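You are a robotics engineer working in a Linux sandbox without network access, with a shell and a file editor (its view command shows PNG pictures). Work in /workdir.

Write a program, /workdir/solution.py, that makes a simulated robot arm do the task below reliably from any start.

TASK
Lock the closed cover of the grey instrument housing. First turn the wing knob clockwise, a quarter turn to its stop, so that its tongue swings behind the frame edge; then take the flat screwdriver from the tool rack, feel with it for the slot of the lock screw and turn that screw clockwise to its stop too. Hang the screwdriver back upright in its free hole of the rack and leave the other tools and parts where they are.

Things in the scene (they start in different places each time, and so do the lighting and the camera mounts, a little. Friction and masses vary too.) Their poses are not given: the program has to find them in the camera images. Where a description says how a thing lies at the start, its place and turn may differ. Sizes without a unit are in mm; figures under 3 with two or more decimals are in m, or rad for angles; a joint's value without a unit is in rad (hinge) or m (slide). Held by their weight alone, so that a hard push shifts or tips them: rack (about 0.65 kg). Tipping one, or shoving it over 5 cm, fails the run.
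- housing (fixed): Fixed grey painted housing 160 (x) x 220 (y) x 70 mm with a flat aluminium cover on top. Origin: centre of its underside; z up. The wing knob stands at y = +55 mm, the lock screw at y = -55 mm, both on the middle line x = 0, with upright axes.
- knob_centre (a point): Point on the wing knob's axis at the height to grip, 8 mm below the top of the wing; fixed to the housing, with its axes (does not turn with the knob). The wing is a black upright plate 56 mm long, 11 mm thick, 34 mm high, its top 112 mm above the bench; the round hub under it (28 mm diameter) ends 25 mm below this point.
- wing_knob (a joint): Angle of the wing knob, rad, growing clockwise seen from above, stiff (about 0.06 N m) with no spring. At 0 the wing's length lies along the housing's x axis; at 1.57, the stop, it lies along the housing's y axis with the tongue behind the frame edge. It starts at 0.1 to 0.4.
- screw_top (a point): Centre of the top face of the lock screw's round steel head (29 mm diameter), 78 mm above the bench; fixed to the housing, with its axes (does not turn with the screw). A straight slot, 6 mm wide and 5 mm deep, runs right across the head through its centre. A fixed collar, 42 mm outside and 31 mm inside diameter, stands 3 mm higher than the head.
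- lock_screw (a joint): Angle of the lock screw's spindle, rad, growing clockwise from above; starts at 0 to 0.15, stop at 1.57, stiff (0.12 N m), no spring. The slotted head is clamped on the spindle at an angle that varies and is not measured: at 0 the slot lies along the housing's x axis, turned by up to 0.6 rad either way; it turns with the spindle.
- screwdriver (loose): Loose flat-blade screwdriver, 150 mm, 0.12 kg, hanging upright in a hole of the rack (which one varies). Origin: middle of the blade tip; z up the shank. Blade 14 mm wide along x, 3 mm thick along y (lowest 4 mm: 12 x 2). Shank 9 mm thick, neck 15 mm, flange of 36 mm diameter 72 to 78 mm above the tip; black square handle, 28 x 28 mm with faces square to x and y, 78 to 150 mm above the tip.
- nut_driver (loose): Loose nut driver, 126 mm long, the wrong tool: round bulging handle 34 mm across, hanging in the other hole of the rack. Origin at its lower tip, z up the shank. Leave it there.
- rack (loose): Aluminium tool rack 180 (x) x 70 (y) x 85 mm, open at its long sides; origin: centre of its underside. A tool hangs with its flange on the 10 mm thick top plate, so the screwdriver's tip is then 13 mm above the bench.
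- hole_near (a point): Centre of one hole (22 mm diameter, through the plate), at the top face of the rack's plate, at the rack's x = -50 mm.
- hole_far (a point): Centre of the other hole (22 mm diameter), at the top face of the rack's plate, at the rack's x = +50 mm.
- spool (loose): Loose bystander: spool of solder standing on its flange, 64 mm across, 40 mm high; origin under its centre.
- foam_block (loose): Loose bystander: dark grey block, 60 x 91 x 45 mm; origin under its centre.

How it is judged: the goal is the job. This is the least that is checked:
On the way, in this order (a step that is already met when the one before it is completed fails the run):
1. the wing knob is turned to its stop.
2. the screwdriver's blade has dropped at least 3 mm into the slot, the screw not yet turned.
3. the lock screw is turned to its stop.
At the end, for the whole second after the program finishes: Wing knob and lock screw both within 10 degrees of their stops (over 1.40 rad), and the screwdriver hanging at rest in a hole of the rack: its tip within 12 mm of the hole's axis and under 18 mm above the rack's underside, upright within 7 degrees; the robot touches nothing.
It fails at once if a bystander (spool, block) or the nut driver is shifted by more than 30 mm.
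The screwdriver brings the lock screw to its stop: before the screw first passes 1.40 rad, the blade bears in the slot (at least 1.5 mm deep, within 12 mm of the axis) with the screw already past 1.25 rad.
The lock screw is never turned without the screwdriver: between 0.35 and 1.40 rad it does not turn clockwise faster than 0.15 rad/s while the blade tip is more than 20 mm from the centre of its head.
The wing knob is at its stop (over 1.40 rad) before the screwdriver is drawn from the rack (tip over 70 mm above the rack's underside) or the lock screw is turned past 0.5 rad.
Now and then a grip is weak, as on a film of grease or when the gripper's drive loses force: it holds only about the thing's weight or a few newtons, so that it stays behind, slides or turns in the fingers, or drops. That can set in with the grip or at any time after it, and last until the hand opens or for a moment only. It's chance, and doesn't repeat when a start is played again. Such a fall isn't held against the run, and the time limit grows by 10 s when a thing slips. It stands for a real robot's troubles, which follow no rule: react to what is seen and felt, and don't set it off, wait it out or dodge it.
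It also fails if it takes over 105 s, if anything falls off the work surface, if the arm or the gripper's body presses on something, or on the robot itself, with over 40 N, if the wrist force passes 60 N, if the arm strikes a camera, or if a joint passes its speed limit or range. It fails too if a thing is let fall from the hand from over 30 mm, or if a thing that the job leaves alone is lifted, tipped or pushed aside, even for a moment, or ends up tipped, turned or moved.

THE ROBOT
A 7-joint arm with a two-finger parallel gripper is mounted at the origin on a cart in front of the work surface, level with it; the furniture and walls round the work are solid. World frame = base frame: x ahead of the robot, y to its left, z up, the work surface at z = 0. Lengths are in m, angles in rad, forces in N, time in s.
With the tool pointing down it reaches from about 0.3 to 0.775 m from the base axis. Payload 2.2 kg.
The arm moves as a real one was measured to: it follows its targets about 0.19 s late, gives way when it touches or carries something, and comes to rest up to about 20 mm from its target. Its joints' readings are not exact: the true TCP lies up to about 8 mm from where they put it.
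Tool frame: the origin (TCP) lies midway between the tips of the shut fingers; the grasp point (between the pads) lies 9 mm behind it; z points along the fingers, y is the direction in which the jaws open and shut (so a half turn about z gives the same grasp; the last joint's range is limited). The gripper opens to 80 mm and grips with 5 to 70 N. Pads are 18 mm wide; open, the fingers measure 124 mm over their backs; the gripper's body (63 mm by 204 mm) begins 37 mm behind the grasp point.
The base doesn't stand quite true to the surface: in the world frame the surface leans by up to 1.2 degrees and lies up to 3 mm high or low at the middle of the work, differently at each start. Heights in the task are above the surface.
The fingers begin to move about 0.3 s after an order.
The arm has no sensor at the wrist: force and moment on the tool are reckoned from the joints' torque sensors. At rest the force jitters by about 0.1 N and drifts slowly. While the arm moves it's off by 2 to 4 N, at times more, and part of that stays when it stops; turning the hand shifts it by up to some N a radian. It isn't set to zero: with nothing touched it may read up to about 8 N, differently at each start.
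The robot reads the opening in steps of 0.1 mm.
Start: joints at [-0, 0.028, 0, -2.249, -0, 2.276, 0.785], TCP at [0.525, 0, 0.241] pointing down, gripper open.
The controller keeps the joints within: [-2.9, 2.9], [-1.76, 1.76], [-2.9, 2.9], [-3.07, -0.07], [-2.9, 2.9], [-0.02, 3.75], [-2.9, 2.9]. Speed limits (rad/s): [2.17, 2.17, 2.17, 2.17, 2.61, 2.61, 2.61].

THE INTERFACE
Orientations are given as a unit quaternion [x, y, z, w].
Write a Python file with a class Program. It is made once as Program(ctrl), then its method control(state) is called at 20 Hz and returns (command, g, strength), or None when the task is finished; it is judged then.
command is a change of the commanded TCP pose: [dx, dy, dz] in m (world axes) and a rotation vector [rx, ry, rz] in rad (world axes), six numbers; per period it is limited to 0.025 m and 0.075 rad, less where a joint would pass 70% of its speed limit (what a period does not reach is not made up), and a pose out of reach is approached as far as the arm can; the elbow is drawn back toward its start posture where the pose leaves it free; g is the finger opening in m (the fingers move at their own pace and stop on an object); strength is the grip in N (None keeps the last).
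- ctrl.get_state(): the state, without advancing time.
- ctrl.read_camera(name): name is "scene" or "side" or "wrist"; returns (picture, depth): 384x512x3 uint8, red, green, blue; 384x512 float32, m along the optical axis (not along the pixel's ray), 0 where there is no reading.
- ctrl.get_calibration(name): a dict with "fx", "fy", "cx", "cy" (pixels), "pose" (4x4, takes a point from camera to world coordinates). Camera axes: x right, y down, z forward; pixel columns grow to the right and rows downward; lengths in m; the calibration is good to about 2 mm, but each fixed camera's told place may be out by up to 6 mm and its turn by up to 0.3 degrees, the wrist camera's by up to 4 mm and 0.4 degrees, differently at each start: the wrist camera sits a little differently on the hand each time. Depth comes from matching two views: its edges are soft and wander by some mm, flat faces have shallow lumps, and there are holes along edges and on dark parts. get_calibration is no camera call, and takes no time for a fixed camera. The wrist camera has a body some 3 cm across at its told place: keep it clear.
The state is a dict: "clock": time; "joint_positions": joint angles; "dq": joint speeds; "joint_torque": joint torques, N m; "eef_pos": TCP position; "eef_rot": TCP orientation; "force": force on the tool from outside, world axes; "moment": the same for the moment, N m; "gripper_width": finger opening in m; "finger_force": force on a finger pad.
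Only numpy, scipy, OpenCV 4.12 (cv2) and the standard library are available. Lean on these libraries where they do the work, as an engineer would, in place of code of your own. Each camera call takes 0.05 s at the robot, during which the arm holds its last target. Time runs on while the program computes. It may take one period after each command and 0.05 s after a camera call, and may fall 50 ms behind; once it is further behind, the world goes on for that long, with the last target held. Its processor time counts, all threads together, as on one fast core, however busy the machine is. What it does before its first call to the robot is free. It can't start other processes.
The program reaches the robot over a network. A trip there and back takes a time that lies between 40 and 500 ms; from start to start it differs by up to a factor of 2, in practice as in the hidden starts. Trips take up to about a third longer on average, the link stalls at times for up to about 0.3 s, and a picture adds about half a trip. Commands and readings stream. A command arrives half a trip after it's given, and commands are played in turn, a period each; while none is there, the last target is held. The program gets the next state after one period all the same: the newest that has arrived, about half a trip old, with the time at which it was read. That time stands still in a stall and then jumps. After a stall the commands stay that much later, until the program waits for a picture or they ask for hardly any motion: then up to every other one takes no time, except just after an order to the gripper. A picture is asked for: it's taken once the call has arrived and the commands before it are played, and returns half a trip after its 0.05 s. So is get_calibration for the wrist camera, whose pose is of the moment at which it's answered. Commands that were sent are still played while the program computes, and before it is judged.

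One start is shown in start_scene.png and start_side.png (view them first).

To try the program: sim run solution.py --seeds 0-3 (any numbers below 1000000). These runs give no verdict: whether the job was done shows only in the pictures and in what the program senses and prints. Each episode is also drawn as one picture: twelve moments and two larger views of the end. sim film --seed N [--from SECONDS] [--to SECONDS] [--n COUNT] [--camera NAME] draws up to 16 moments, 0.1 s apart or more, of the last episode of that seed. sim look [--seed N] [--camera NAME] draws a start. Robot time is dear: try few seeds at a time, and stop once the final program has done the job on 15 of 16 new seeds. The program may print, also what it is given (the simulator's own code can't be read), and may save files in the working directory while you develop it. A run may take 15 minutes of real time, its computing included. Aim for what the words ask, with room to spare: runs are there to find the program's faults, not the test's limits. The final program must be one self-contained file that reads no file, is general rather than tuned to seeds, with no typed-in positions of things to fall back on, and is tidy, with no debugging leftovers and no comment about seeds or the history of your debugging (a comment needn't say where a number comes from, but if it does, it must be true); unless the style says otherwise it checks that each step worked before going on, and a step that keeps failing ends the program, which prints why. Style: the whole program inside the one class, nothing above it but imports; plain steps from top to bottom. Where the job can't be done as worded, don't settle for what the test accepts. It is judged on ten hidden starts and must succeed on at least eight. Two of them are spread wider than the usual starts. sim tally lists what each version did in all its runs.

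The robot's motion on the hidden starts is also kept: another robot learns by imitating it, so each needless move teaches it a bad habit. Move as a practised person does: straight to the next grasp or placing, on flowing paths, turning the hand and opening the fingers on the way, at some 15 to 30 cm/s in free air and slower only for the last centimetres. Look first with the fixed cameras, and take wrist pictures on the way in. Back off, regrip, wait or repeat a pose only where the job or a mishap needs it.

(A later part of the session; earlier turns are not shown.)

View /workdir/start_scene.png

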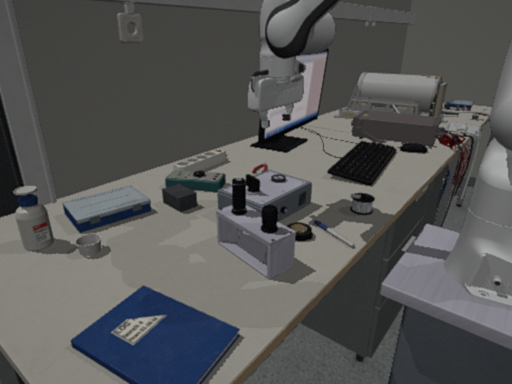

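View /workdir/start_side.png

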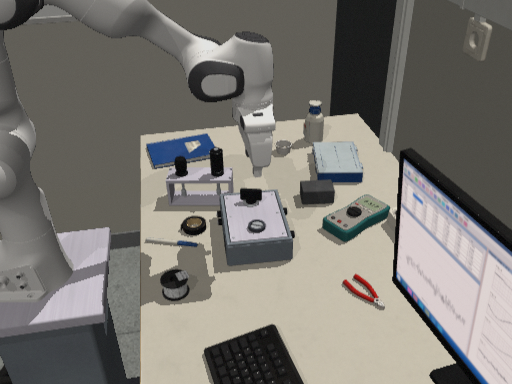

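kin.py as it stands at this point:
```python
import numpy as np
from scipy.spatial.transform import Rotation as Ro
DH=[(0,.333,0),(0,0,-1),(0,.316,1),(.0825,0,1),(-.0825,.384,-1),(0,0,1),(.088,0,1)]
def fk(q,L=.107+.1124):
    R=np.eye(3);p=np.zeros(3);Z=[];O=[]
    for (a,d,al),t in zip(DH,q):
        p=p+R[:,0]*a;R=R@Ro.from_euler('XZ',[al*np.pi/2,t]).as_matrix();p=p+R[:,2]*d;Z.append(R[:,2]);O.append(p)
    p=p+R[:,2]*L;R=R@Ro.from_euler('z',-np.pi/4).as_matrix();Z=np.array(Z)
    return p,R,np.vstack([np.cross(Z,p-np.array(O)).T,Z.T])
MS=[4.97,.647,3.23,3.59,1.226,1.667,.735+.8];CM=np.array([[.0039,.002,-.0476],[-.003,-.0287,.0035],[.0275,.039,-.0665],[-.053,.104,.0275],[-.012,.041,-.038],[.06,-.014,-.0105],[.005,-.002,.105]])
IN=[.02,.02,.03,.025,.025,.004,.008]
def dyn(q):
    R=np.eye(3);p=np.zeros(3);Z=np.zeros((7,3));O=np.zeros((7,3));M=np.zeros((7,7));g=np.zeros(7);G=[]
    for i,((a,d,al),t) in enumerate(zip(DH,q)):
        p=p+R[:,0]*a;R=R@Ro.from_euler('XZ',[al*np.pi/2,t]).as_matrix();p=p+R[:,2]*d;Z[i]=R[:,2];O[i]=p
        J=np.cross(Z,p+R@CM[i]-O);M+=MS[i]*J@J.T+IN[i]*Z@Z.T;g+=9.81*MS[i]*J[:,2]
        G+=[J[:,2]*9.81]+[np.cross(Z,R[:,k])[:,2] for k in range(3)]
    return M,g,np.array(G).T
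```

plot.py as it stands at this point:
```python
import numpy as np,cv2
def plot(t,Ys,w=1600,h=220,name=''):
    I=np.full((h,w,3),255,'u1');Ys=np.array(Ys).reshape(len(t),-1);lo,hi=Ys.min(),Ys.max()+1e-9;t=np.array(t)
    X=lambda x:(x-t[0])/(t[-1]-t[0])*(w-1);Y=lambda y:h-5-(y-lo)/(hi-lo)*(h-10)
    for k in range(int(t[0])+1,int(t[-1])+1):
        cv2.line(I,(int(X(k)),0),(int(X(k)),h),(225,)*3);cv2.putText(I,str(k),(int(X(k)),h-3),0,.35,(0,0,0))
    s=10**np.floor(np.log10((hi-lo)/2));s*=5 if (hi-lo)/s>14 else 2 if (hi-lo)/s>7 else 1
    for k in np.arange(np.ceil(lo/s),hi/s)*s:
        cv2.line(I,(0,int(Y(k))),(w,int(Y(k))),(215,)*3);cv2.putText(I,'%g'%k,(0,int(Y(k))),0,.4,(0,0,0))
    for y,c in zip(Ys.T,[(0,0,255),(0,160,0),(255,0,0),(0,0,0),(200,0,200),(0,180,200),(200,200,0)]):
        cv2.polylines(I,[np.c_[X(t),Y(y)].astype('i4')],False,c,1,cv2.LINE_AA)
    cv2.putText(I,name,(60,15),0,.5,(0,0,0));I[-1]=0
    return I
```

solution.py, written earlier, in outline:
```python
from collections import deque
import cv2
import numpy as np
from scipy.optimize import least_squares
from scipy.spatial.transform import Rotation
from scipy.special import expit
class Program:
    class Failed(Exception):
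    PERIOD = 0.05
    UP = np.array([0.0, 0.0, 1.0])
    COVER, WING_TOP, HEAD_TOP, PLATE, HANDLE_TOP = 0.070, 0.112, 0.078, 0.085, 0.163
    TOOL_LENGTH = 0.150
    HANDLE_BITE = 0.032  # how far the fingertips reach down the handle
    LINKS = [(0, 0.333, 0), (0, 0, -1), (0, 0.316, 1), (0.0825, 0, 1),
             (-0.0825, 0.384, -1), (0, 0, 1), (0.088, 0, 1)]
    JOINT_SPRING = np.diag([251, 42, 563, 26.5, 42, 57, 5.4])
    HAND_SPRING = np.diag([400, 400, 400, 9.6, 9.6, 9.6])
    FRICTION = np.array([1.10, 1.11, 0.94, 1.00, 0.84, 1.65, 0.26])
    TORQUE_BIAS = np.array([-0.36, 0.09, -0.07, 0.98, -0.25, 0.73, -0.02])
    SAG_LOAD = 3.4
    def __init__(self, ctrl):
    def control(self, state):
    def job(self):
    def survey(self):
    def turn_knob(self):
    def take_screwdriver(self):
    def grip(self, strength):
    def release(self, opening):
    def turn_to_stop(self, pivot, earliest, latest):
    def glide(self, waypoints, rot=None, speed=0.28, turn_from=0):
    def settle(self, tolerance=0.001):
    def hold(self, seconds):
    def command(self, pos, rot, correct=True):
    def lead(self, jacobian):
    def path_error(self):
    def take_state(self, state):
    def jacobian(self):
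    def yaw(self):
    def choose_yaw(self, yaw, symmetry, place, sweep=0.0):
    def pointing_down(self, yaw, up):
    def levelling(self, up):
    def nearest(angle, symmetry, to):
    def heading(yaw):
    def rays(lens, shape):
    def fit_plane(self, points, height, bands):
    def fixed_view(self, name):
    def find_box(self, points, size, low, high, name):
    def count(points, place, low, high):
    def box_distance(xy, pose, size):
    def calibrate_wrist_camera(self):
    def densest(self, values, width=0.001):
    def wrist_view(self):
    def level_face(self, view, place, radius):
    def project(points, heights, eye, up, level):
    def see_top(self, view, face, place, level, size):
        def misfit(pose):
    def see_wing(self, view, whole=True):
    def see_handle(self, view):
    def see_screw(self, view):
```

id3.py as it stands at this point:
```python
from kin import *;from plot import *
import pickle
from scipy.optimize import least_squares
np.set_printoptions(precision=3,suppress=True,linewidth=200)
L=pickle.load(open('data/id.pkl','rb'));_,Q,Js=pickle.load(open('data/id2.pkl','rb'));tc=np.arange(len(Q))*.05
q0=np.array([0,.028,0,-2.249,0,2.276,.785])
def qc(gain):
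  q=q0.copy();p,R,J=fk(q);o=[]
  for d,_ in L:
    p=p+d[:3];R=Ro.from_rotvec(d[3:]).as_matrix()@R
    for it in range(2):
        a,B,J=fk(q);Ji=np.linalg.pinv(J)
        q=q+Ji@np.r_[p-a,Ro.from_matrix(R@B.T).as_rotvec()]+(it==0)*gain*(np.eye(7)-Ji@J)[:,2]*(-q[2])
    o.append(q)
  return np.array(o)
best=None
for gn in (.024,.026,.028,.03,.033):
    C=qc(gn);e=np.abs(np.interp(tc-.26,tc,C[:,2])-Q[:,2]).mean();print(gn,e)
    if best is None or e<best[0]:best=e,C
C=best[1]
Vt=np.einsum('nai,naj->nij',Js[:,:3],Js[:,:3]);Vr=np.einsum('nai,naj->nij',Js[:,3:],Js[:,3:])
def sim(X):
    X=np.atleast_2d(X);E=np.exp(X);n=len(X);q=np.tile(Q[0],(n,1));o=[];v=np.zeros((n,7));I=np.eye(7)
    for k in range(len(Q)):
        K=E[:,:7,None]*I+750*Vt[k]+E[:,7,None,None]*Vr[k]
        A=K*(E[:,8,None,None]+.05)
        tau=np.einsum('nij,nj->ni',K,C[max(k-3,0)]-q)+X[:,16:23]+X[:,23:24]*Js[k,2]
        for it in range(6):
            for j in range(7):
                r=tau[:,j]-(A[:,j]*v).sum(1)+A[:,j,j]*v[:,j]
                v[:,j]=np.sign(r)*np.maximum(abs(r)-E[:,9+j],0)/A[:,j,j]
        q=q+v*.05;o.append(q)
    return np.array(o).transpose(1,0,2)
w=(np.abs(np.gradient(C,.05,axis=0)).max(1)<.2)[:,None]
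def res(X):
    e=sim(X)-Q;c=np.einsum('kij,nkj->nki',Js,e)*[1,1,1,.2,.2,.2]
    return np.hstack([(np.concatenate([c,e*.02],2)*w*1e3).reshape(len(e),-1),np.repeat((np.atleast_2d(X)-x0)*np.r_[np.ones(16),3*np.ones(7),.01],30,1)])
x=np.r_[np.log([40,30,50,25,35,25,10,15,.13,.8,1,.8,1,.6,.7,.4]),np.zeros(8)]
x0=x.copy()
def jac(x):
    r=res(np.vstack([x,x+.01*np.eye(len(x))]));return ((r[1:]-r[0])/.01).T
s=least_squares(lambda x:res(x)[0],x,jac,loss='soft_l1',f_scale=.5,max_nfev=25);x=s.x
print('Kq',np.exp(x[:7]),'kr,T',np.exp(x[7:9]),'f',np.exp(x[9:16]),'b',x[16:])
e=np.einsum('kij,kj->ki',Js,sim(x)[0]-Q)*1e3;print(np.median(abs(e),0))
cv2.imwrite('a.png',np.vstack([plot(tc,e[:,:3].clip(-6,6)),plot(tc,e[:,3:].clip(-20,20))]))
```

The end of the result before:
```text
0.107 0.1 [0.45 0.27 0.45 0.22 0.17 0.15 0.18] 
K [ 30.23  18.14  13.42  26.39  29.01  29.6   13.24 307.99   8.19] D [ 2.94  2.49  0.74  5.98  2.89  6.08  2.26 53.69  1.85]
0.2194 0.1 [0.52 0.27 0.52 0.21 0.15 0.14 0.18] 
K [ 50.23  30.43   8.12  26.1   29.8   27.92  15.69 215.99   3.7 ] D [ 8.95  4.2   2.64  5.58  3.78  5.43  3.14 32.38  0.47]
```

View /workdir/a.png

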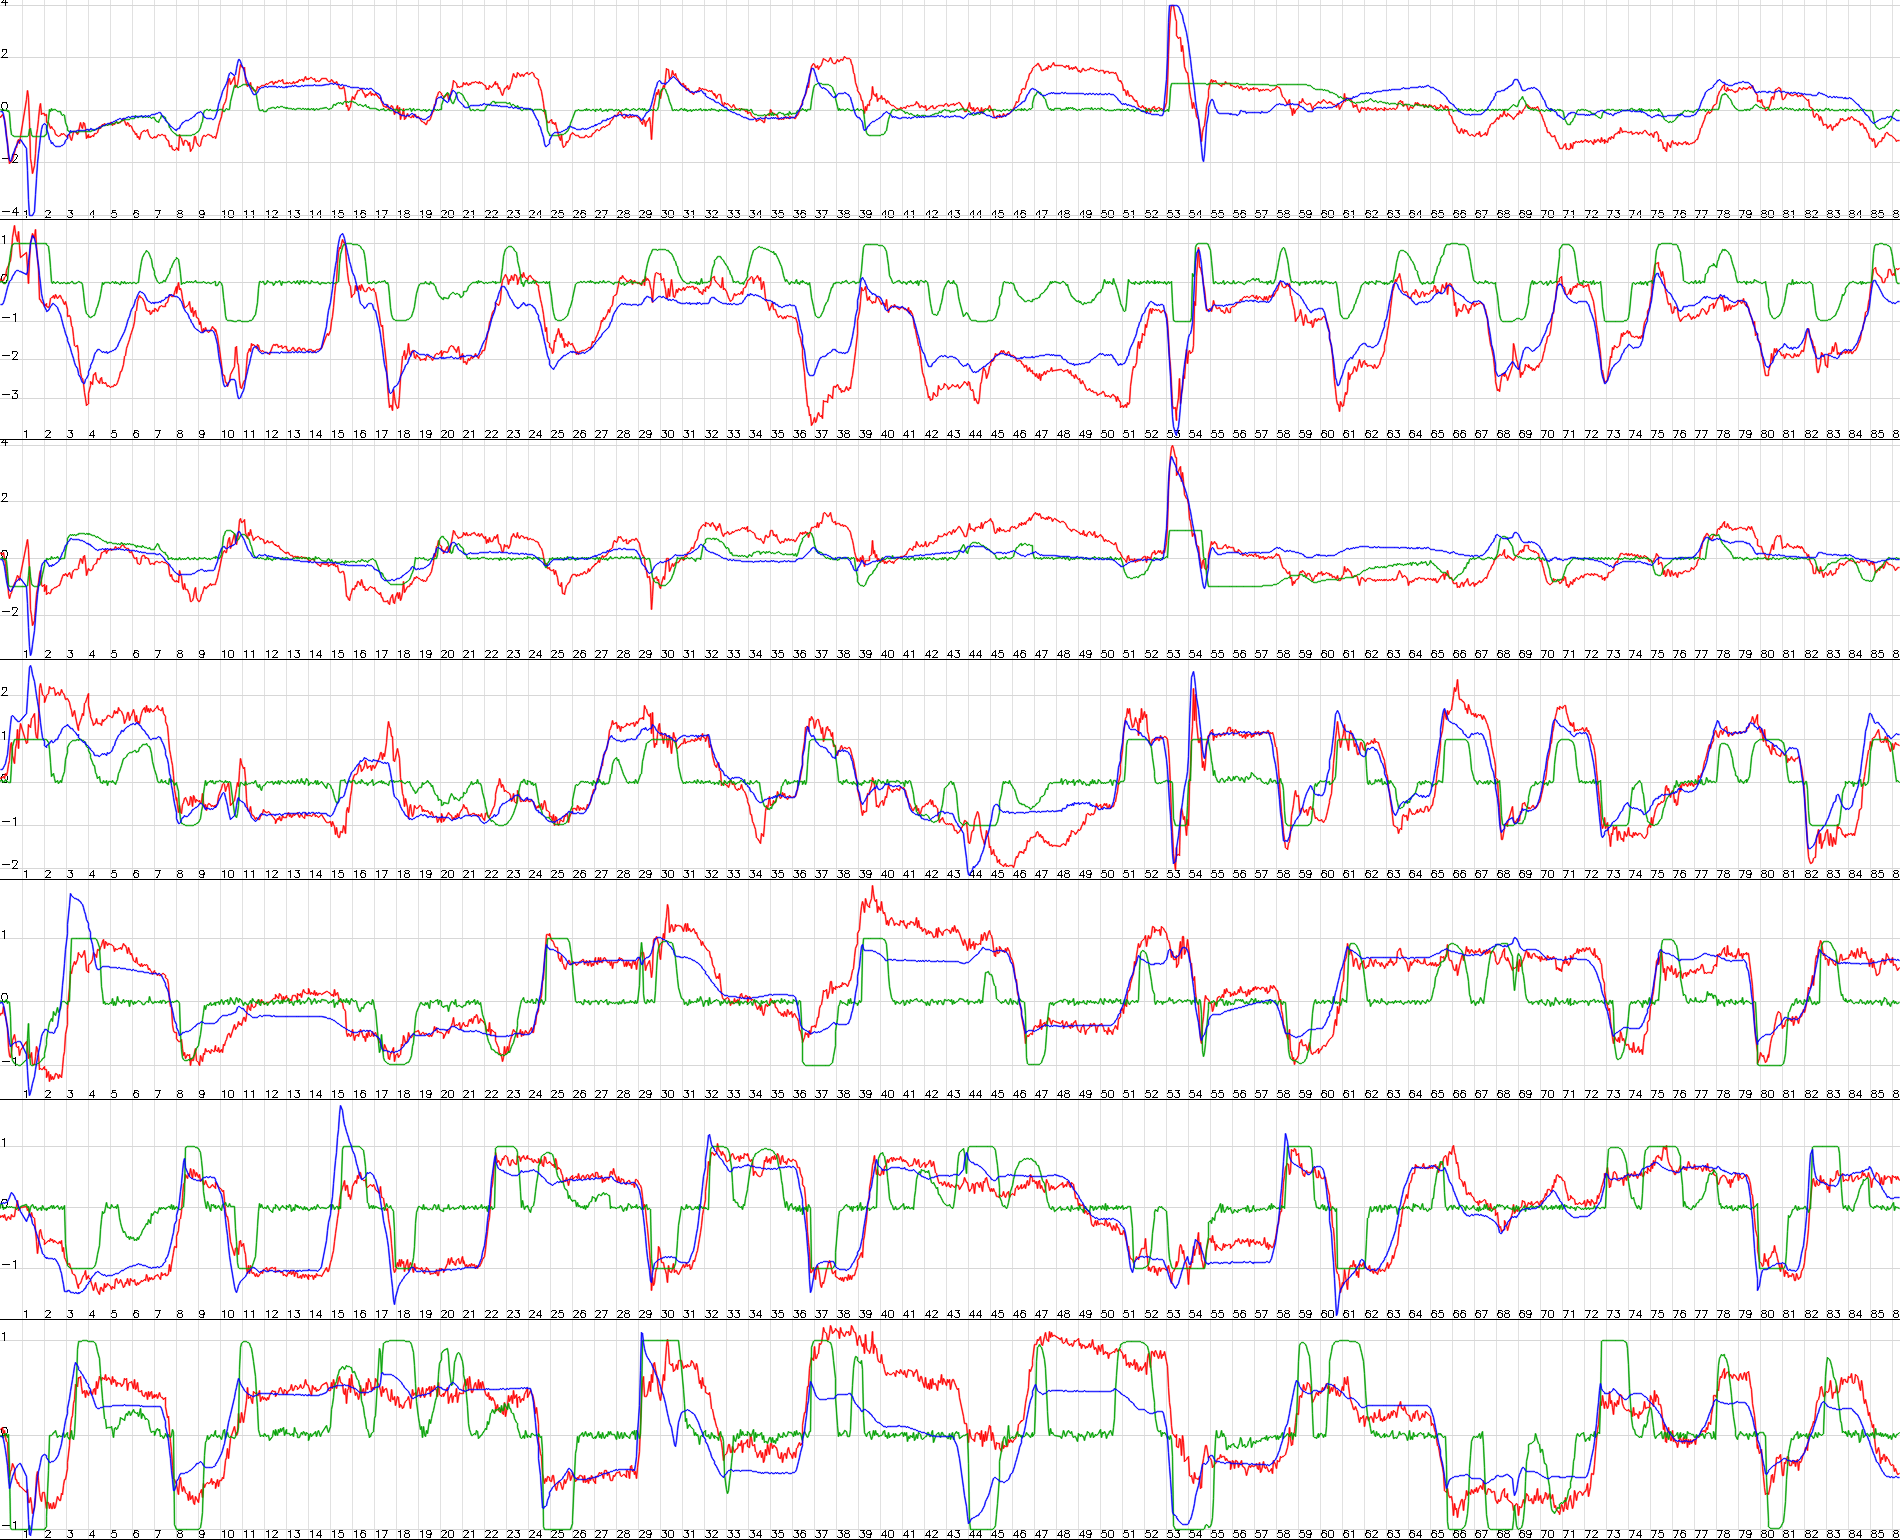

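```bash
cd /workdir; cat > id5.py <<'E'
from kin import *;from plot import *
import pickle,sys
from scipy.optimize import least_squares
np.set_printoptions(precision=3,suppress=True,linewidth=200)
L=pickle.load(open('data/id.pkl','rb'));_,Q,Js=pickle.load(open('data/id2.pkl','rb'));tc=np.arange(len(Q))*.05
exec(open('id3.py').read().split('q0=')[1].split('best=None')[0].join(['q0=','']))
C=qc(float(sys.argv[1]));Jf=np.array([fk(q,.107)[2] for q in Q]);M=np.array([dyn(q)[0] for q in Q])
Vt=np.einsum('nai,naj->nij',Jf[:,:3],Jf[:,:3]);Vr=np.einsum('nai,naj->nij',Jf[:,3:],Jf[:,3:]);h=.025
def sim(X,dl):
    X=np.atleast_2d(X);E=np.exp(X);n=len(X);q=np.tile(Q[0],(n,1));o=[];v=np.zeros((n,7));I=np.eye(7)
    th=np.arange(2*len(Q))*h;dl=np.atleast_2d(dl)
    Cs=np.stack([np.interp(th-np.repeat(dl,96,1),tc,C[:,j]) for j in range(7)],-1)
    for k in range(len(Q)):
      o.append(q)
      K=E[:,:7,None]*I+400*Vt[k]+E[:,7,None,None]*Vr[k]
      D=E[:,8:15,None]*I+E[:,15,None,None]*Vt[k]+E[:,16,None,None]*Vr[k]
      Mk=M[k]+E[:,17,None,None]*I;A=Mk/h+D+K*h
      for u in range(2):
        tau=np.einsum('nij,nj->ni',K,Cs[:,2*k+u]-q)+X[:,25:32]+X[:,32:33]*Jf[k,2]+np.einsum('nij,nj->ni',Mk,v)/h
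        for it in range(5):
            for j in range(7):
                r=tau[:,j]-(A[:,j]*v).sum(1)+A[:,j,j]*v[:,j]
                v[:,j]=np.sign(r)*np.maximum(abs(r)-E[:,18+j],0)/A[:,j,j]
        q=q+v*h
    return np.array(o).transpose(1,0,2)
w=np.ones((len(Q),1))
def err(X,dl): return np.einsum('kij,nkj->nki',Js,sim(X,dl)-Q)*[1,1,1,.2,.2,.2]*1e3
def res(X):
    e=err(X,dl)*w;return np.hstack([e.reshape(len(e),-1),np.repeat((np.atleast_2d(X)-x0)*np.r_[3*np.ones(8),np.ones(17),2*np.ones(7),.01],30,1)])
x=np.r_[np.log([40,30,50,25,35,25,10,15,4,6,5,5,3,2,1,37,2,.15,1,1,.8,1,.7,.8,.45]),np.zeros(7),-2];x0=x.copy()
def jac(x):
    r=res(np.vstack([x,x+.01*np.eye(len(x))]));return ((r[1:]-r[0])/.01).T
for rep in range(3):
    ds=np.arange(0,.45,.0125);e=abs(err(np.tile(x,(len(ds),1)),np.repeat(ds[:,None],36,1))).reshape(len(ds),36,-1).mean(2);dl=ds[e.argmin(0)]
    w=np.repeat(1/np.maximum(1,e.min(0)/np.median(e.min(0)))**2,48)[:,None]
    x=least_squares(lambda x:res(x)[0],x,jac,loss='soft_l1',f_scale=.3,max_nfev=8).x
print(dl,'\nK',np.exp(x[:8]),'\nD',np.exp(x[8:18]),'\nf',np.exp(x[18:25]),'\nb',x[25:])
e=err(x,dl)[0];print(np.median(abs(e),0))
E
export OMP_NUM_THREADS=1; for g in .03 .036 .044; do python3 id5.py $g > o$g.txt & done; wait; cat o.0*.txt; rm o.0*
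```

```text
[0.175 0.325 0.3   0.175 0.213 0.    0.375 0.263 0.275 0.175 0.175 0.038 0.163 0.238 0.15  0.163 0.175 0.163 0.3   0.175 0.3   0.175 0.163 0.025 0.2   0.2   0.2   0.163 0.175 0.175 0.15  0.163 0.25
 0.163 0.163 0.163] 
K [39.277 28.878 57.955 24.847 33.625 25.807 10.024 14.656] 
D [ 4.866  6.364  5.046  5.122  2.578  2.149  0.936 41.691  2.085  0.153] 
f [0.704 1.037 0.45  0.904 0.705 0.802 0.441] 
b [-0.071  0.107  0.036  0.799 -0.216  0.333 -0.019 -3.136]
[0.143 0.226 0.113 0.084 0.11  0.091]
[0.175 0.325 0.288 0.175 0.2   0.    0.375 0.263 0.275 0.175 0.175 0.038 0.163 0.25  0.15  0.163 0.175 0.163 0.3   0.163 0.3   0.175 0.175 0.025 0.2   0.2   0.2   0.163 0.175 0.163 0.15  0.163 0.25
 0.163 0.163 0.163] 
K [38.285 29.23  54.059 24.986 34.116 25.901 10.031 14.654] 
D [ 4.381  6.481  5.031  5.214  2.625  2.149  0.957 40.711  2.047  0.155] 
f [0.734 1.044 0.455 0.91  0.717 0.803 0.441] 
b [-0.078  0.111  0.029  0.801 -0.213  0.334 -0.019 -3.141]
[0.145 0.235 0.111 0.076 0.105 0.08 ]
[0.175 0.325 0.288 0.175 0.2   0.188 0.375 0.263 0.288 0.175 0.175 0.038 0.163 0.25  0.15  0.163 0.175 0.163 0.3   0.15  0.3   0.175 0.175 0.05  0.213 0.2   0.2   0.163 0.175 0.163 0.15  0.163 0.25
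 0.163 0.163 0.163] 
K [38.002 29.449 50.989 24.987 34.625 26.009 10.031 14.664] 
D [ 4.252  6.621  5.169  5.165  2.657  2.137  0.979 39.476  2.02   0.155] 
f [0.765 1.046 0.46  0.913 0.728 0.805 0.44 ] 
b [-0.087  0.119  0.027  0.796 -0.212  0.334 -0.019 -3.136]
[0.143 0.261 0.114 0.072 0.105 0.078]
```

```bash
cd /workdir; cat > tl.py <<'E'
import pickle,sys,cv2,numpy as np
from solution import Program
rows=[]
for s,i in eval(sys.argv[1]):
    L,V=pickle.load(open('data/s%s.pkl'%s,'rb'));n,v,w=V[i];z=v['depth']
    T=(v['mount_rot'].apply((Program.rays(v['lens'],z.shape)*z[...,None])[z>0])+v['mount_pos'])*1e3
    T=T[(abs(T[:,1])<13)&(abs(T[:,0])<40)&(T[:,2]<135)];r=[]
    for a in(0,1):
        I=np.zeros((720,320,3),'u1')
        for g in range(-40,141,10):
            c=(60,60,60 if g%100 else 200);cv2.line(I,(160+g*4,0),(160+g*4,720),c);cv2.line(I,(0,160+g*4),(640,160+g*4),c)
        I[np.clip(160+T[:,2]*4,0,719).astype(int),np.clip(160+T[:,a]*4,0,319).astype(int)]=255;r.append(I)
    J=cv2.applyColorMap(np.clip((z-.12)/.16*255,0,255).astype('u1'),cv2.COLORMAP_TURBO);J[z==0]=0
    r.append(np.vstack([cv2.resize(k[170:230,240:300],None,fx=6,fy=6,interpolation=0) for k in(v['picture'][...,::-1],J)]))
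    rows.append(np.hstack(r))
cv2.imwrite('a.png',np.vstack([np.hstack(rows[k:k+2]) for k in range(0,len(rows),2)]))
E
python3 tl.py "(0,5),(0,6),(1,5),(1,6)"; python3 - <<'E'
from kin import *
import pickle
_,Q,_=pickle.load(open('data/id2.pkl','rb'));A=[];y=[]
for q in Q[::30]:
    J=fk(q,.107)[2][:3];A.append(np.array([np.diag(e).ravel() for e in np.eye(7)]+[(J.T@J).ravel()]).T);y.append((dyn(q)[0]+.155*np.eye(7)).ravel())
x=np.linalg.lstsq(np.vstack(A),np.hstack(y),rcond=None)[0];print(x.round(2));print((y[5]-A[5]@x).reshape(7,7).round(2))
E
python3 - <<'E'
from plot import *
import pickle
r=[]
for s in (0,1,2):
    L,V=pickle.load(open('/workdir/data/s%s.pkl'%s,'rb'));L=[l for l in L if 5<l['clock']<15];g=lambda k:np.array([l[k] for l in L])
    r.append(plot(g('clock'),np.c_[g('joint_torque')[:,6],g('moment')[:,2],g('dq')[:,6]]))
cv2.imwrite('t.png',np.vstack(r))
E
```

View /workdir/a.png

View /workdir/t.png

```text
[ 0.34  0.85  0.2  -0.    0.19  0.12  0.16  4.37]
[[ 0.07 -0.01  0.11 -0.   -0.12  0.01 -0.01]
 [-0.01  0.03 -0.01  0.03 -0.02  0.06  0.  ]
 [ 0.11 -0.01 -0.02 -0.   -0.11  0.01 -0.01]
 [-0.    0.03 -0.    0.01  0.02 -0.13 -0.  ]
 [-0.12 -0.02 -0.11  0.02 -0.    0.    0.  ]
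 [ 0.01  0.06  0.01 -0.13  0.    0.   -0.  ]
 [-0.01  0.   -0.01 -0.    0.   -0.    0.  ]]
```

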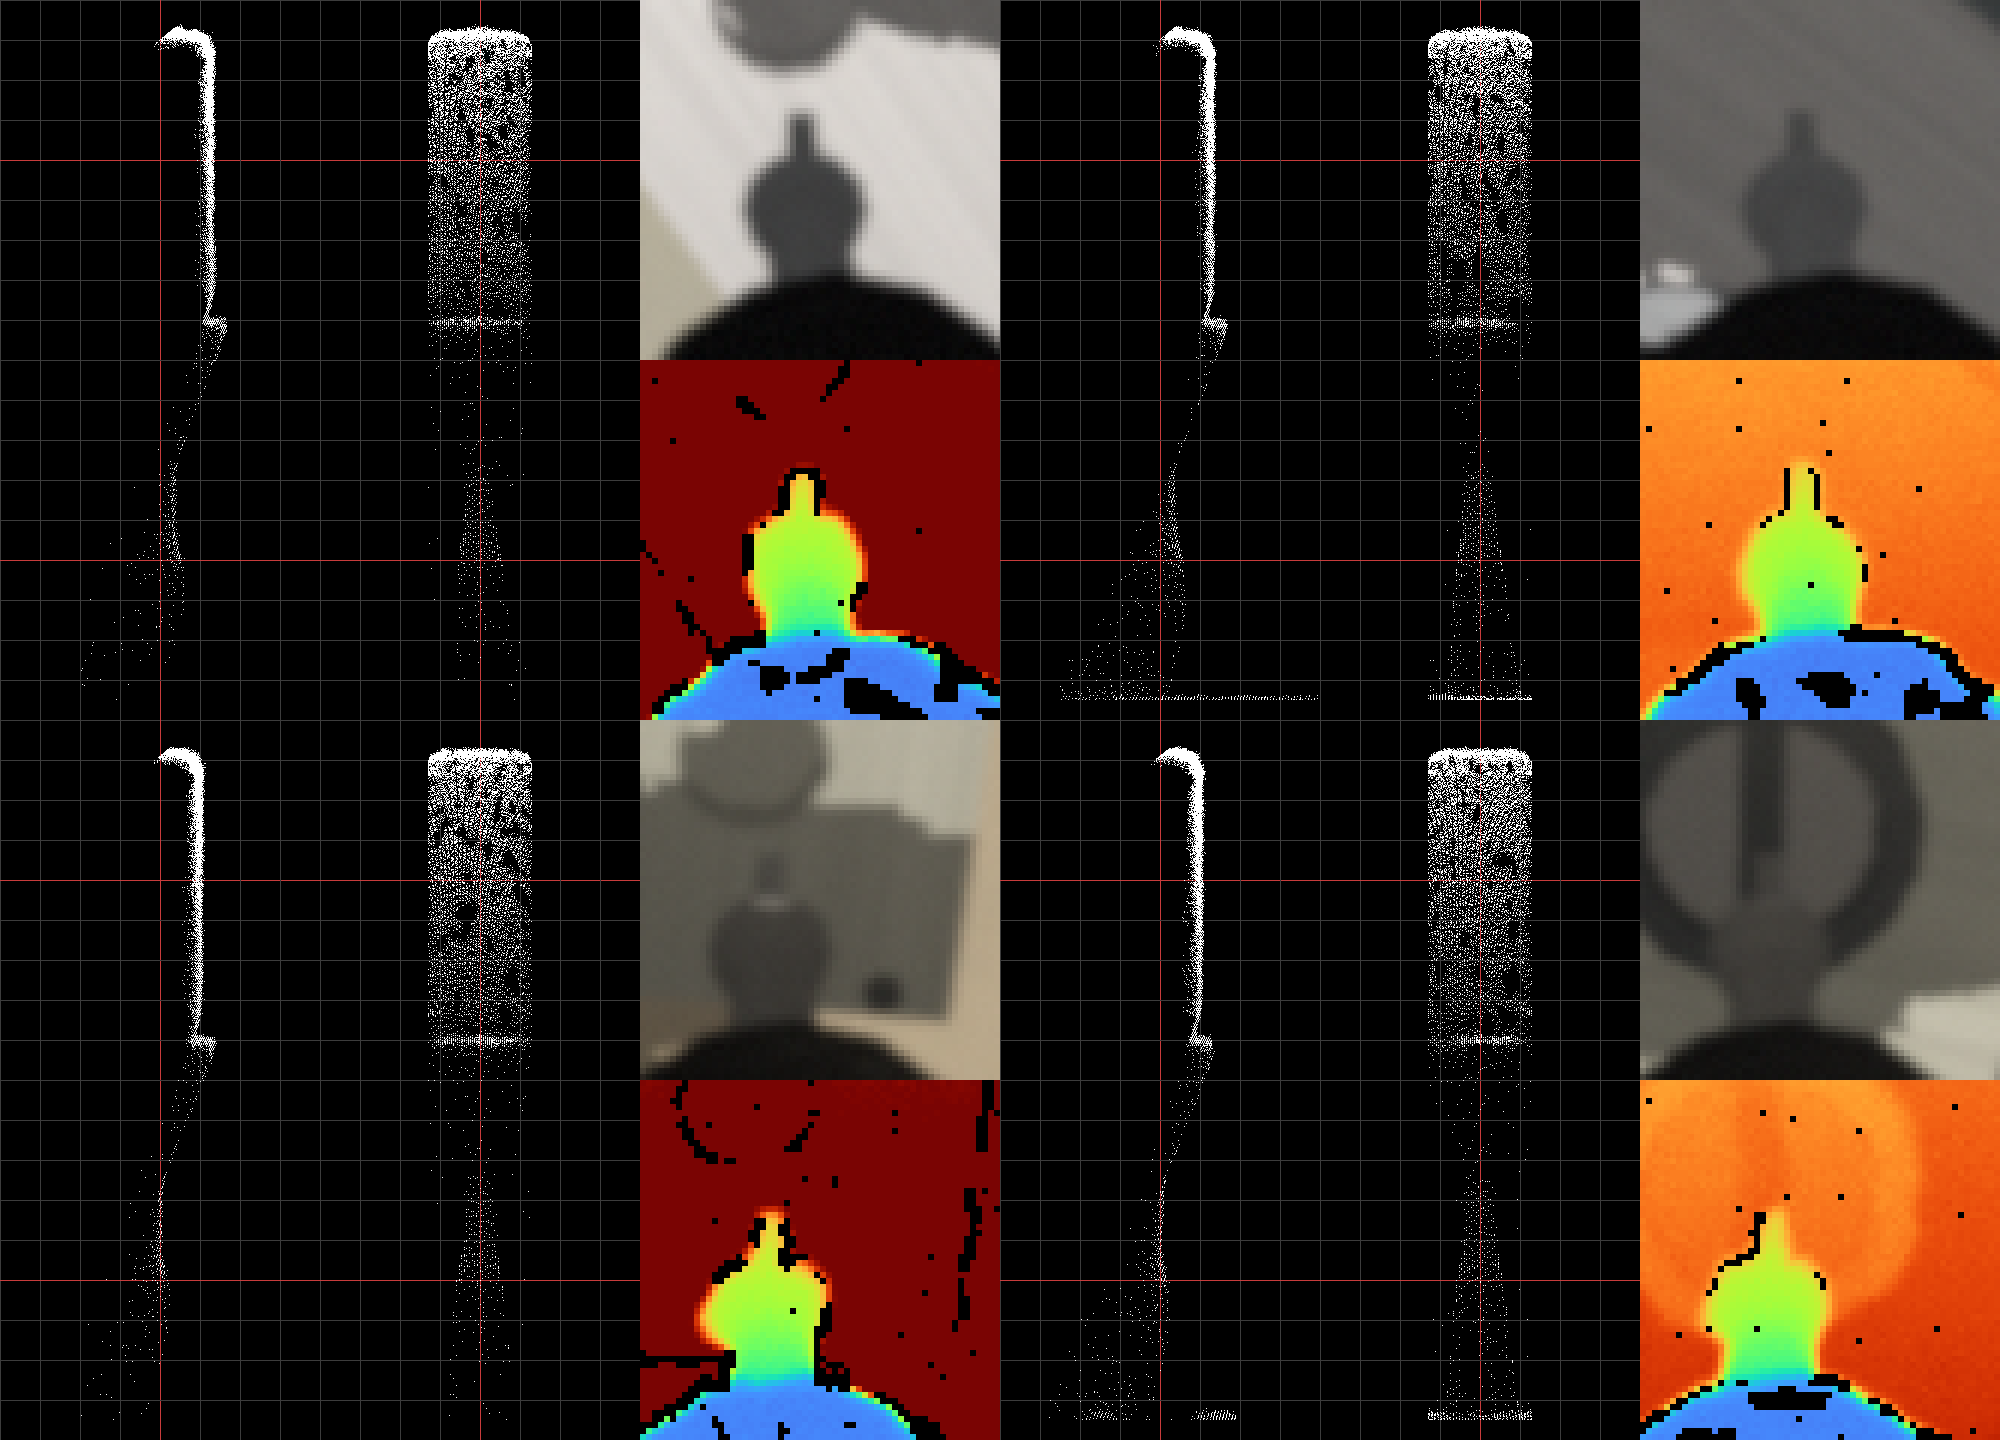

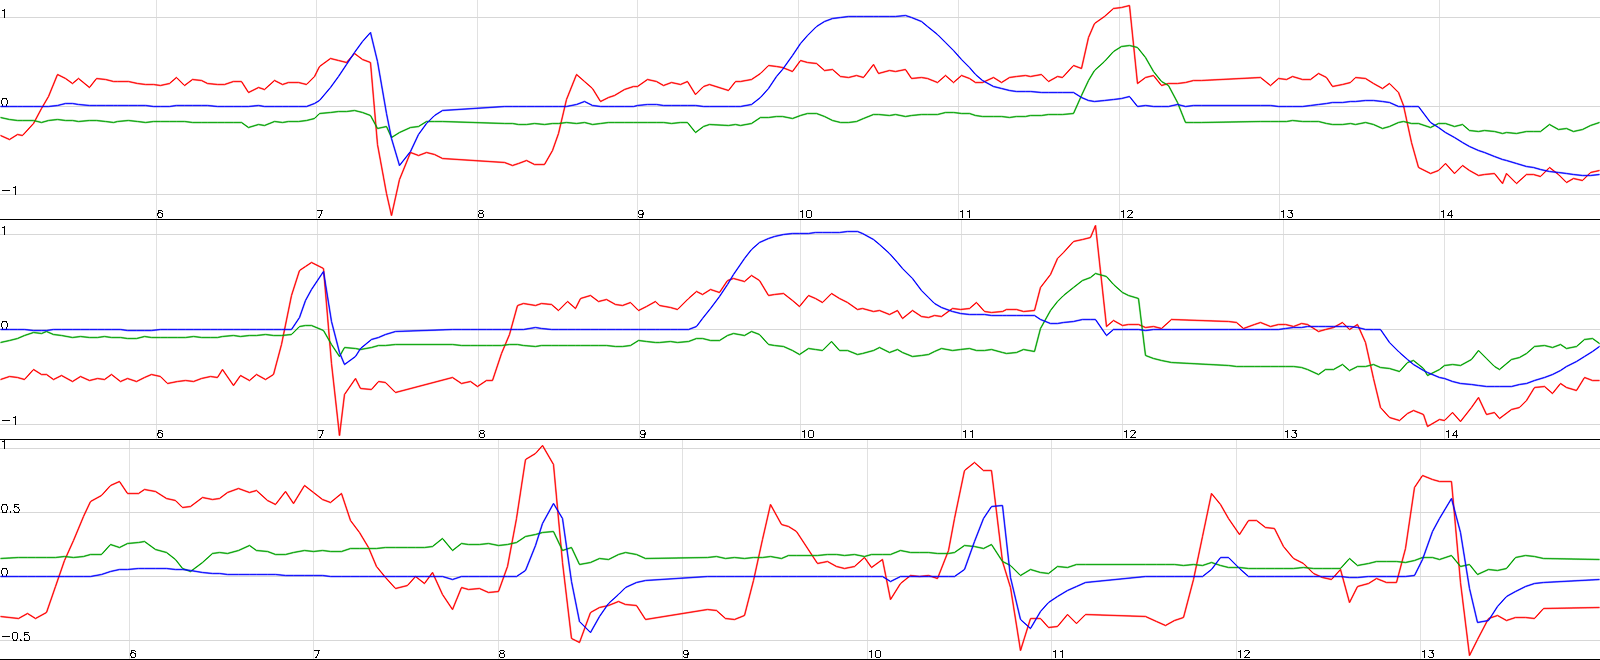

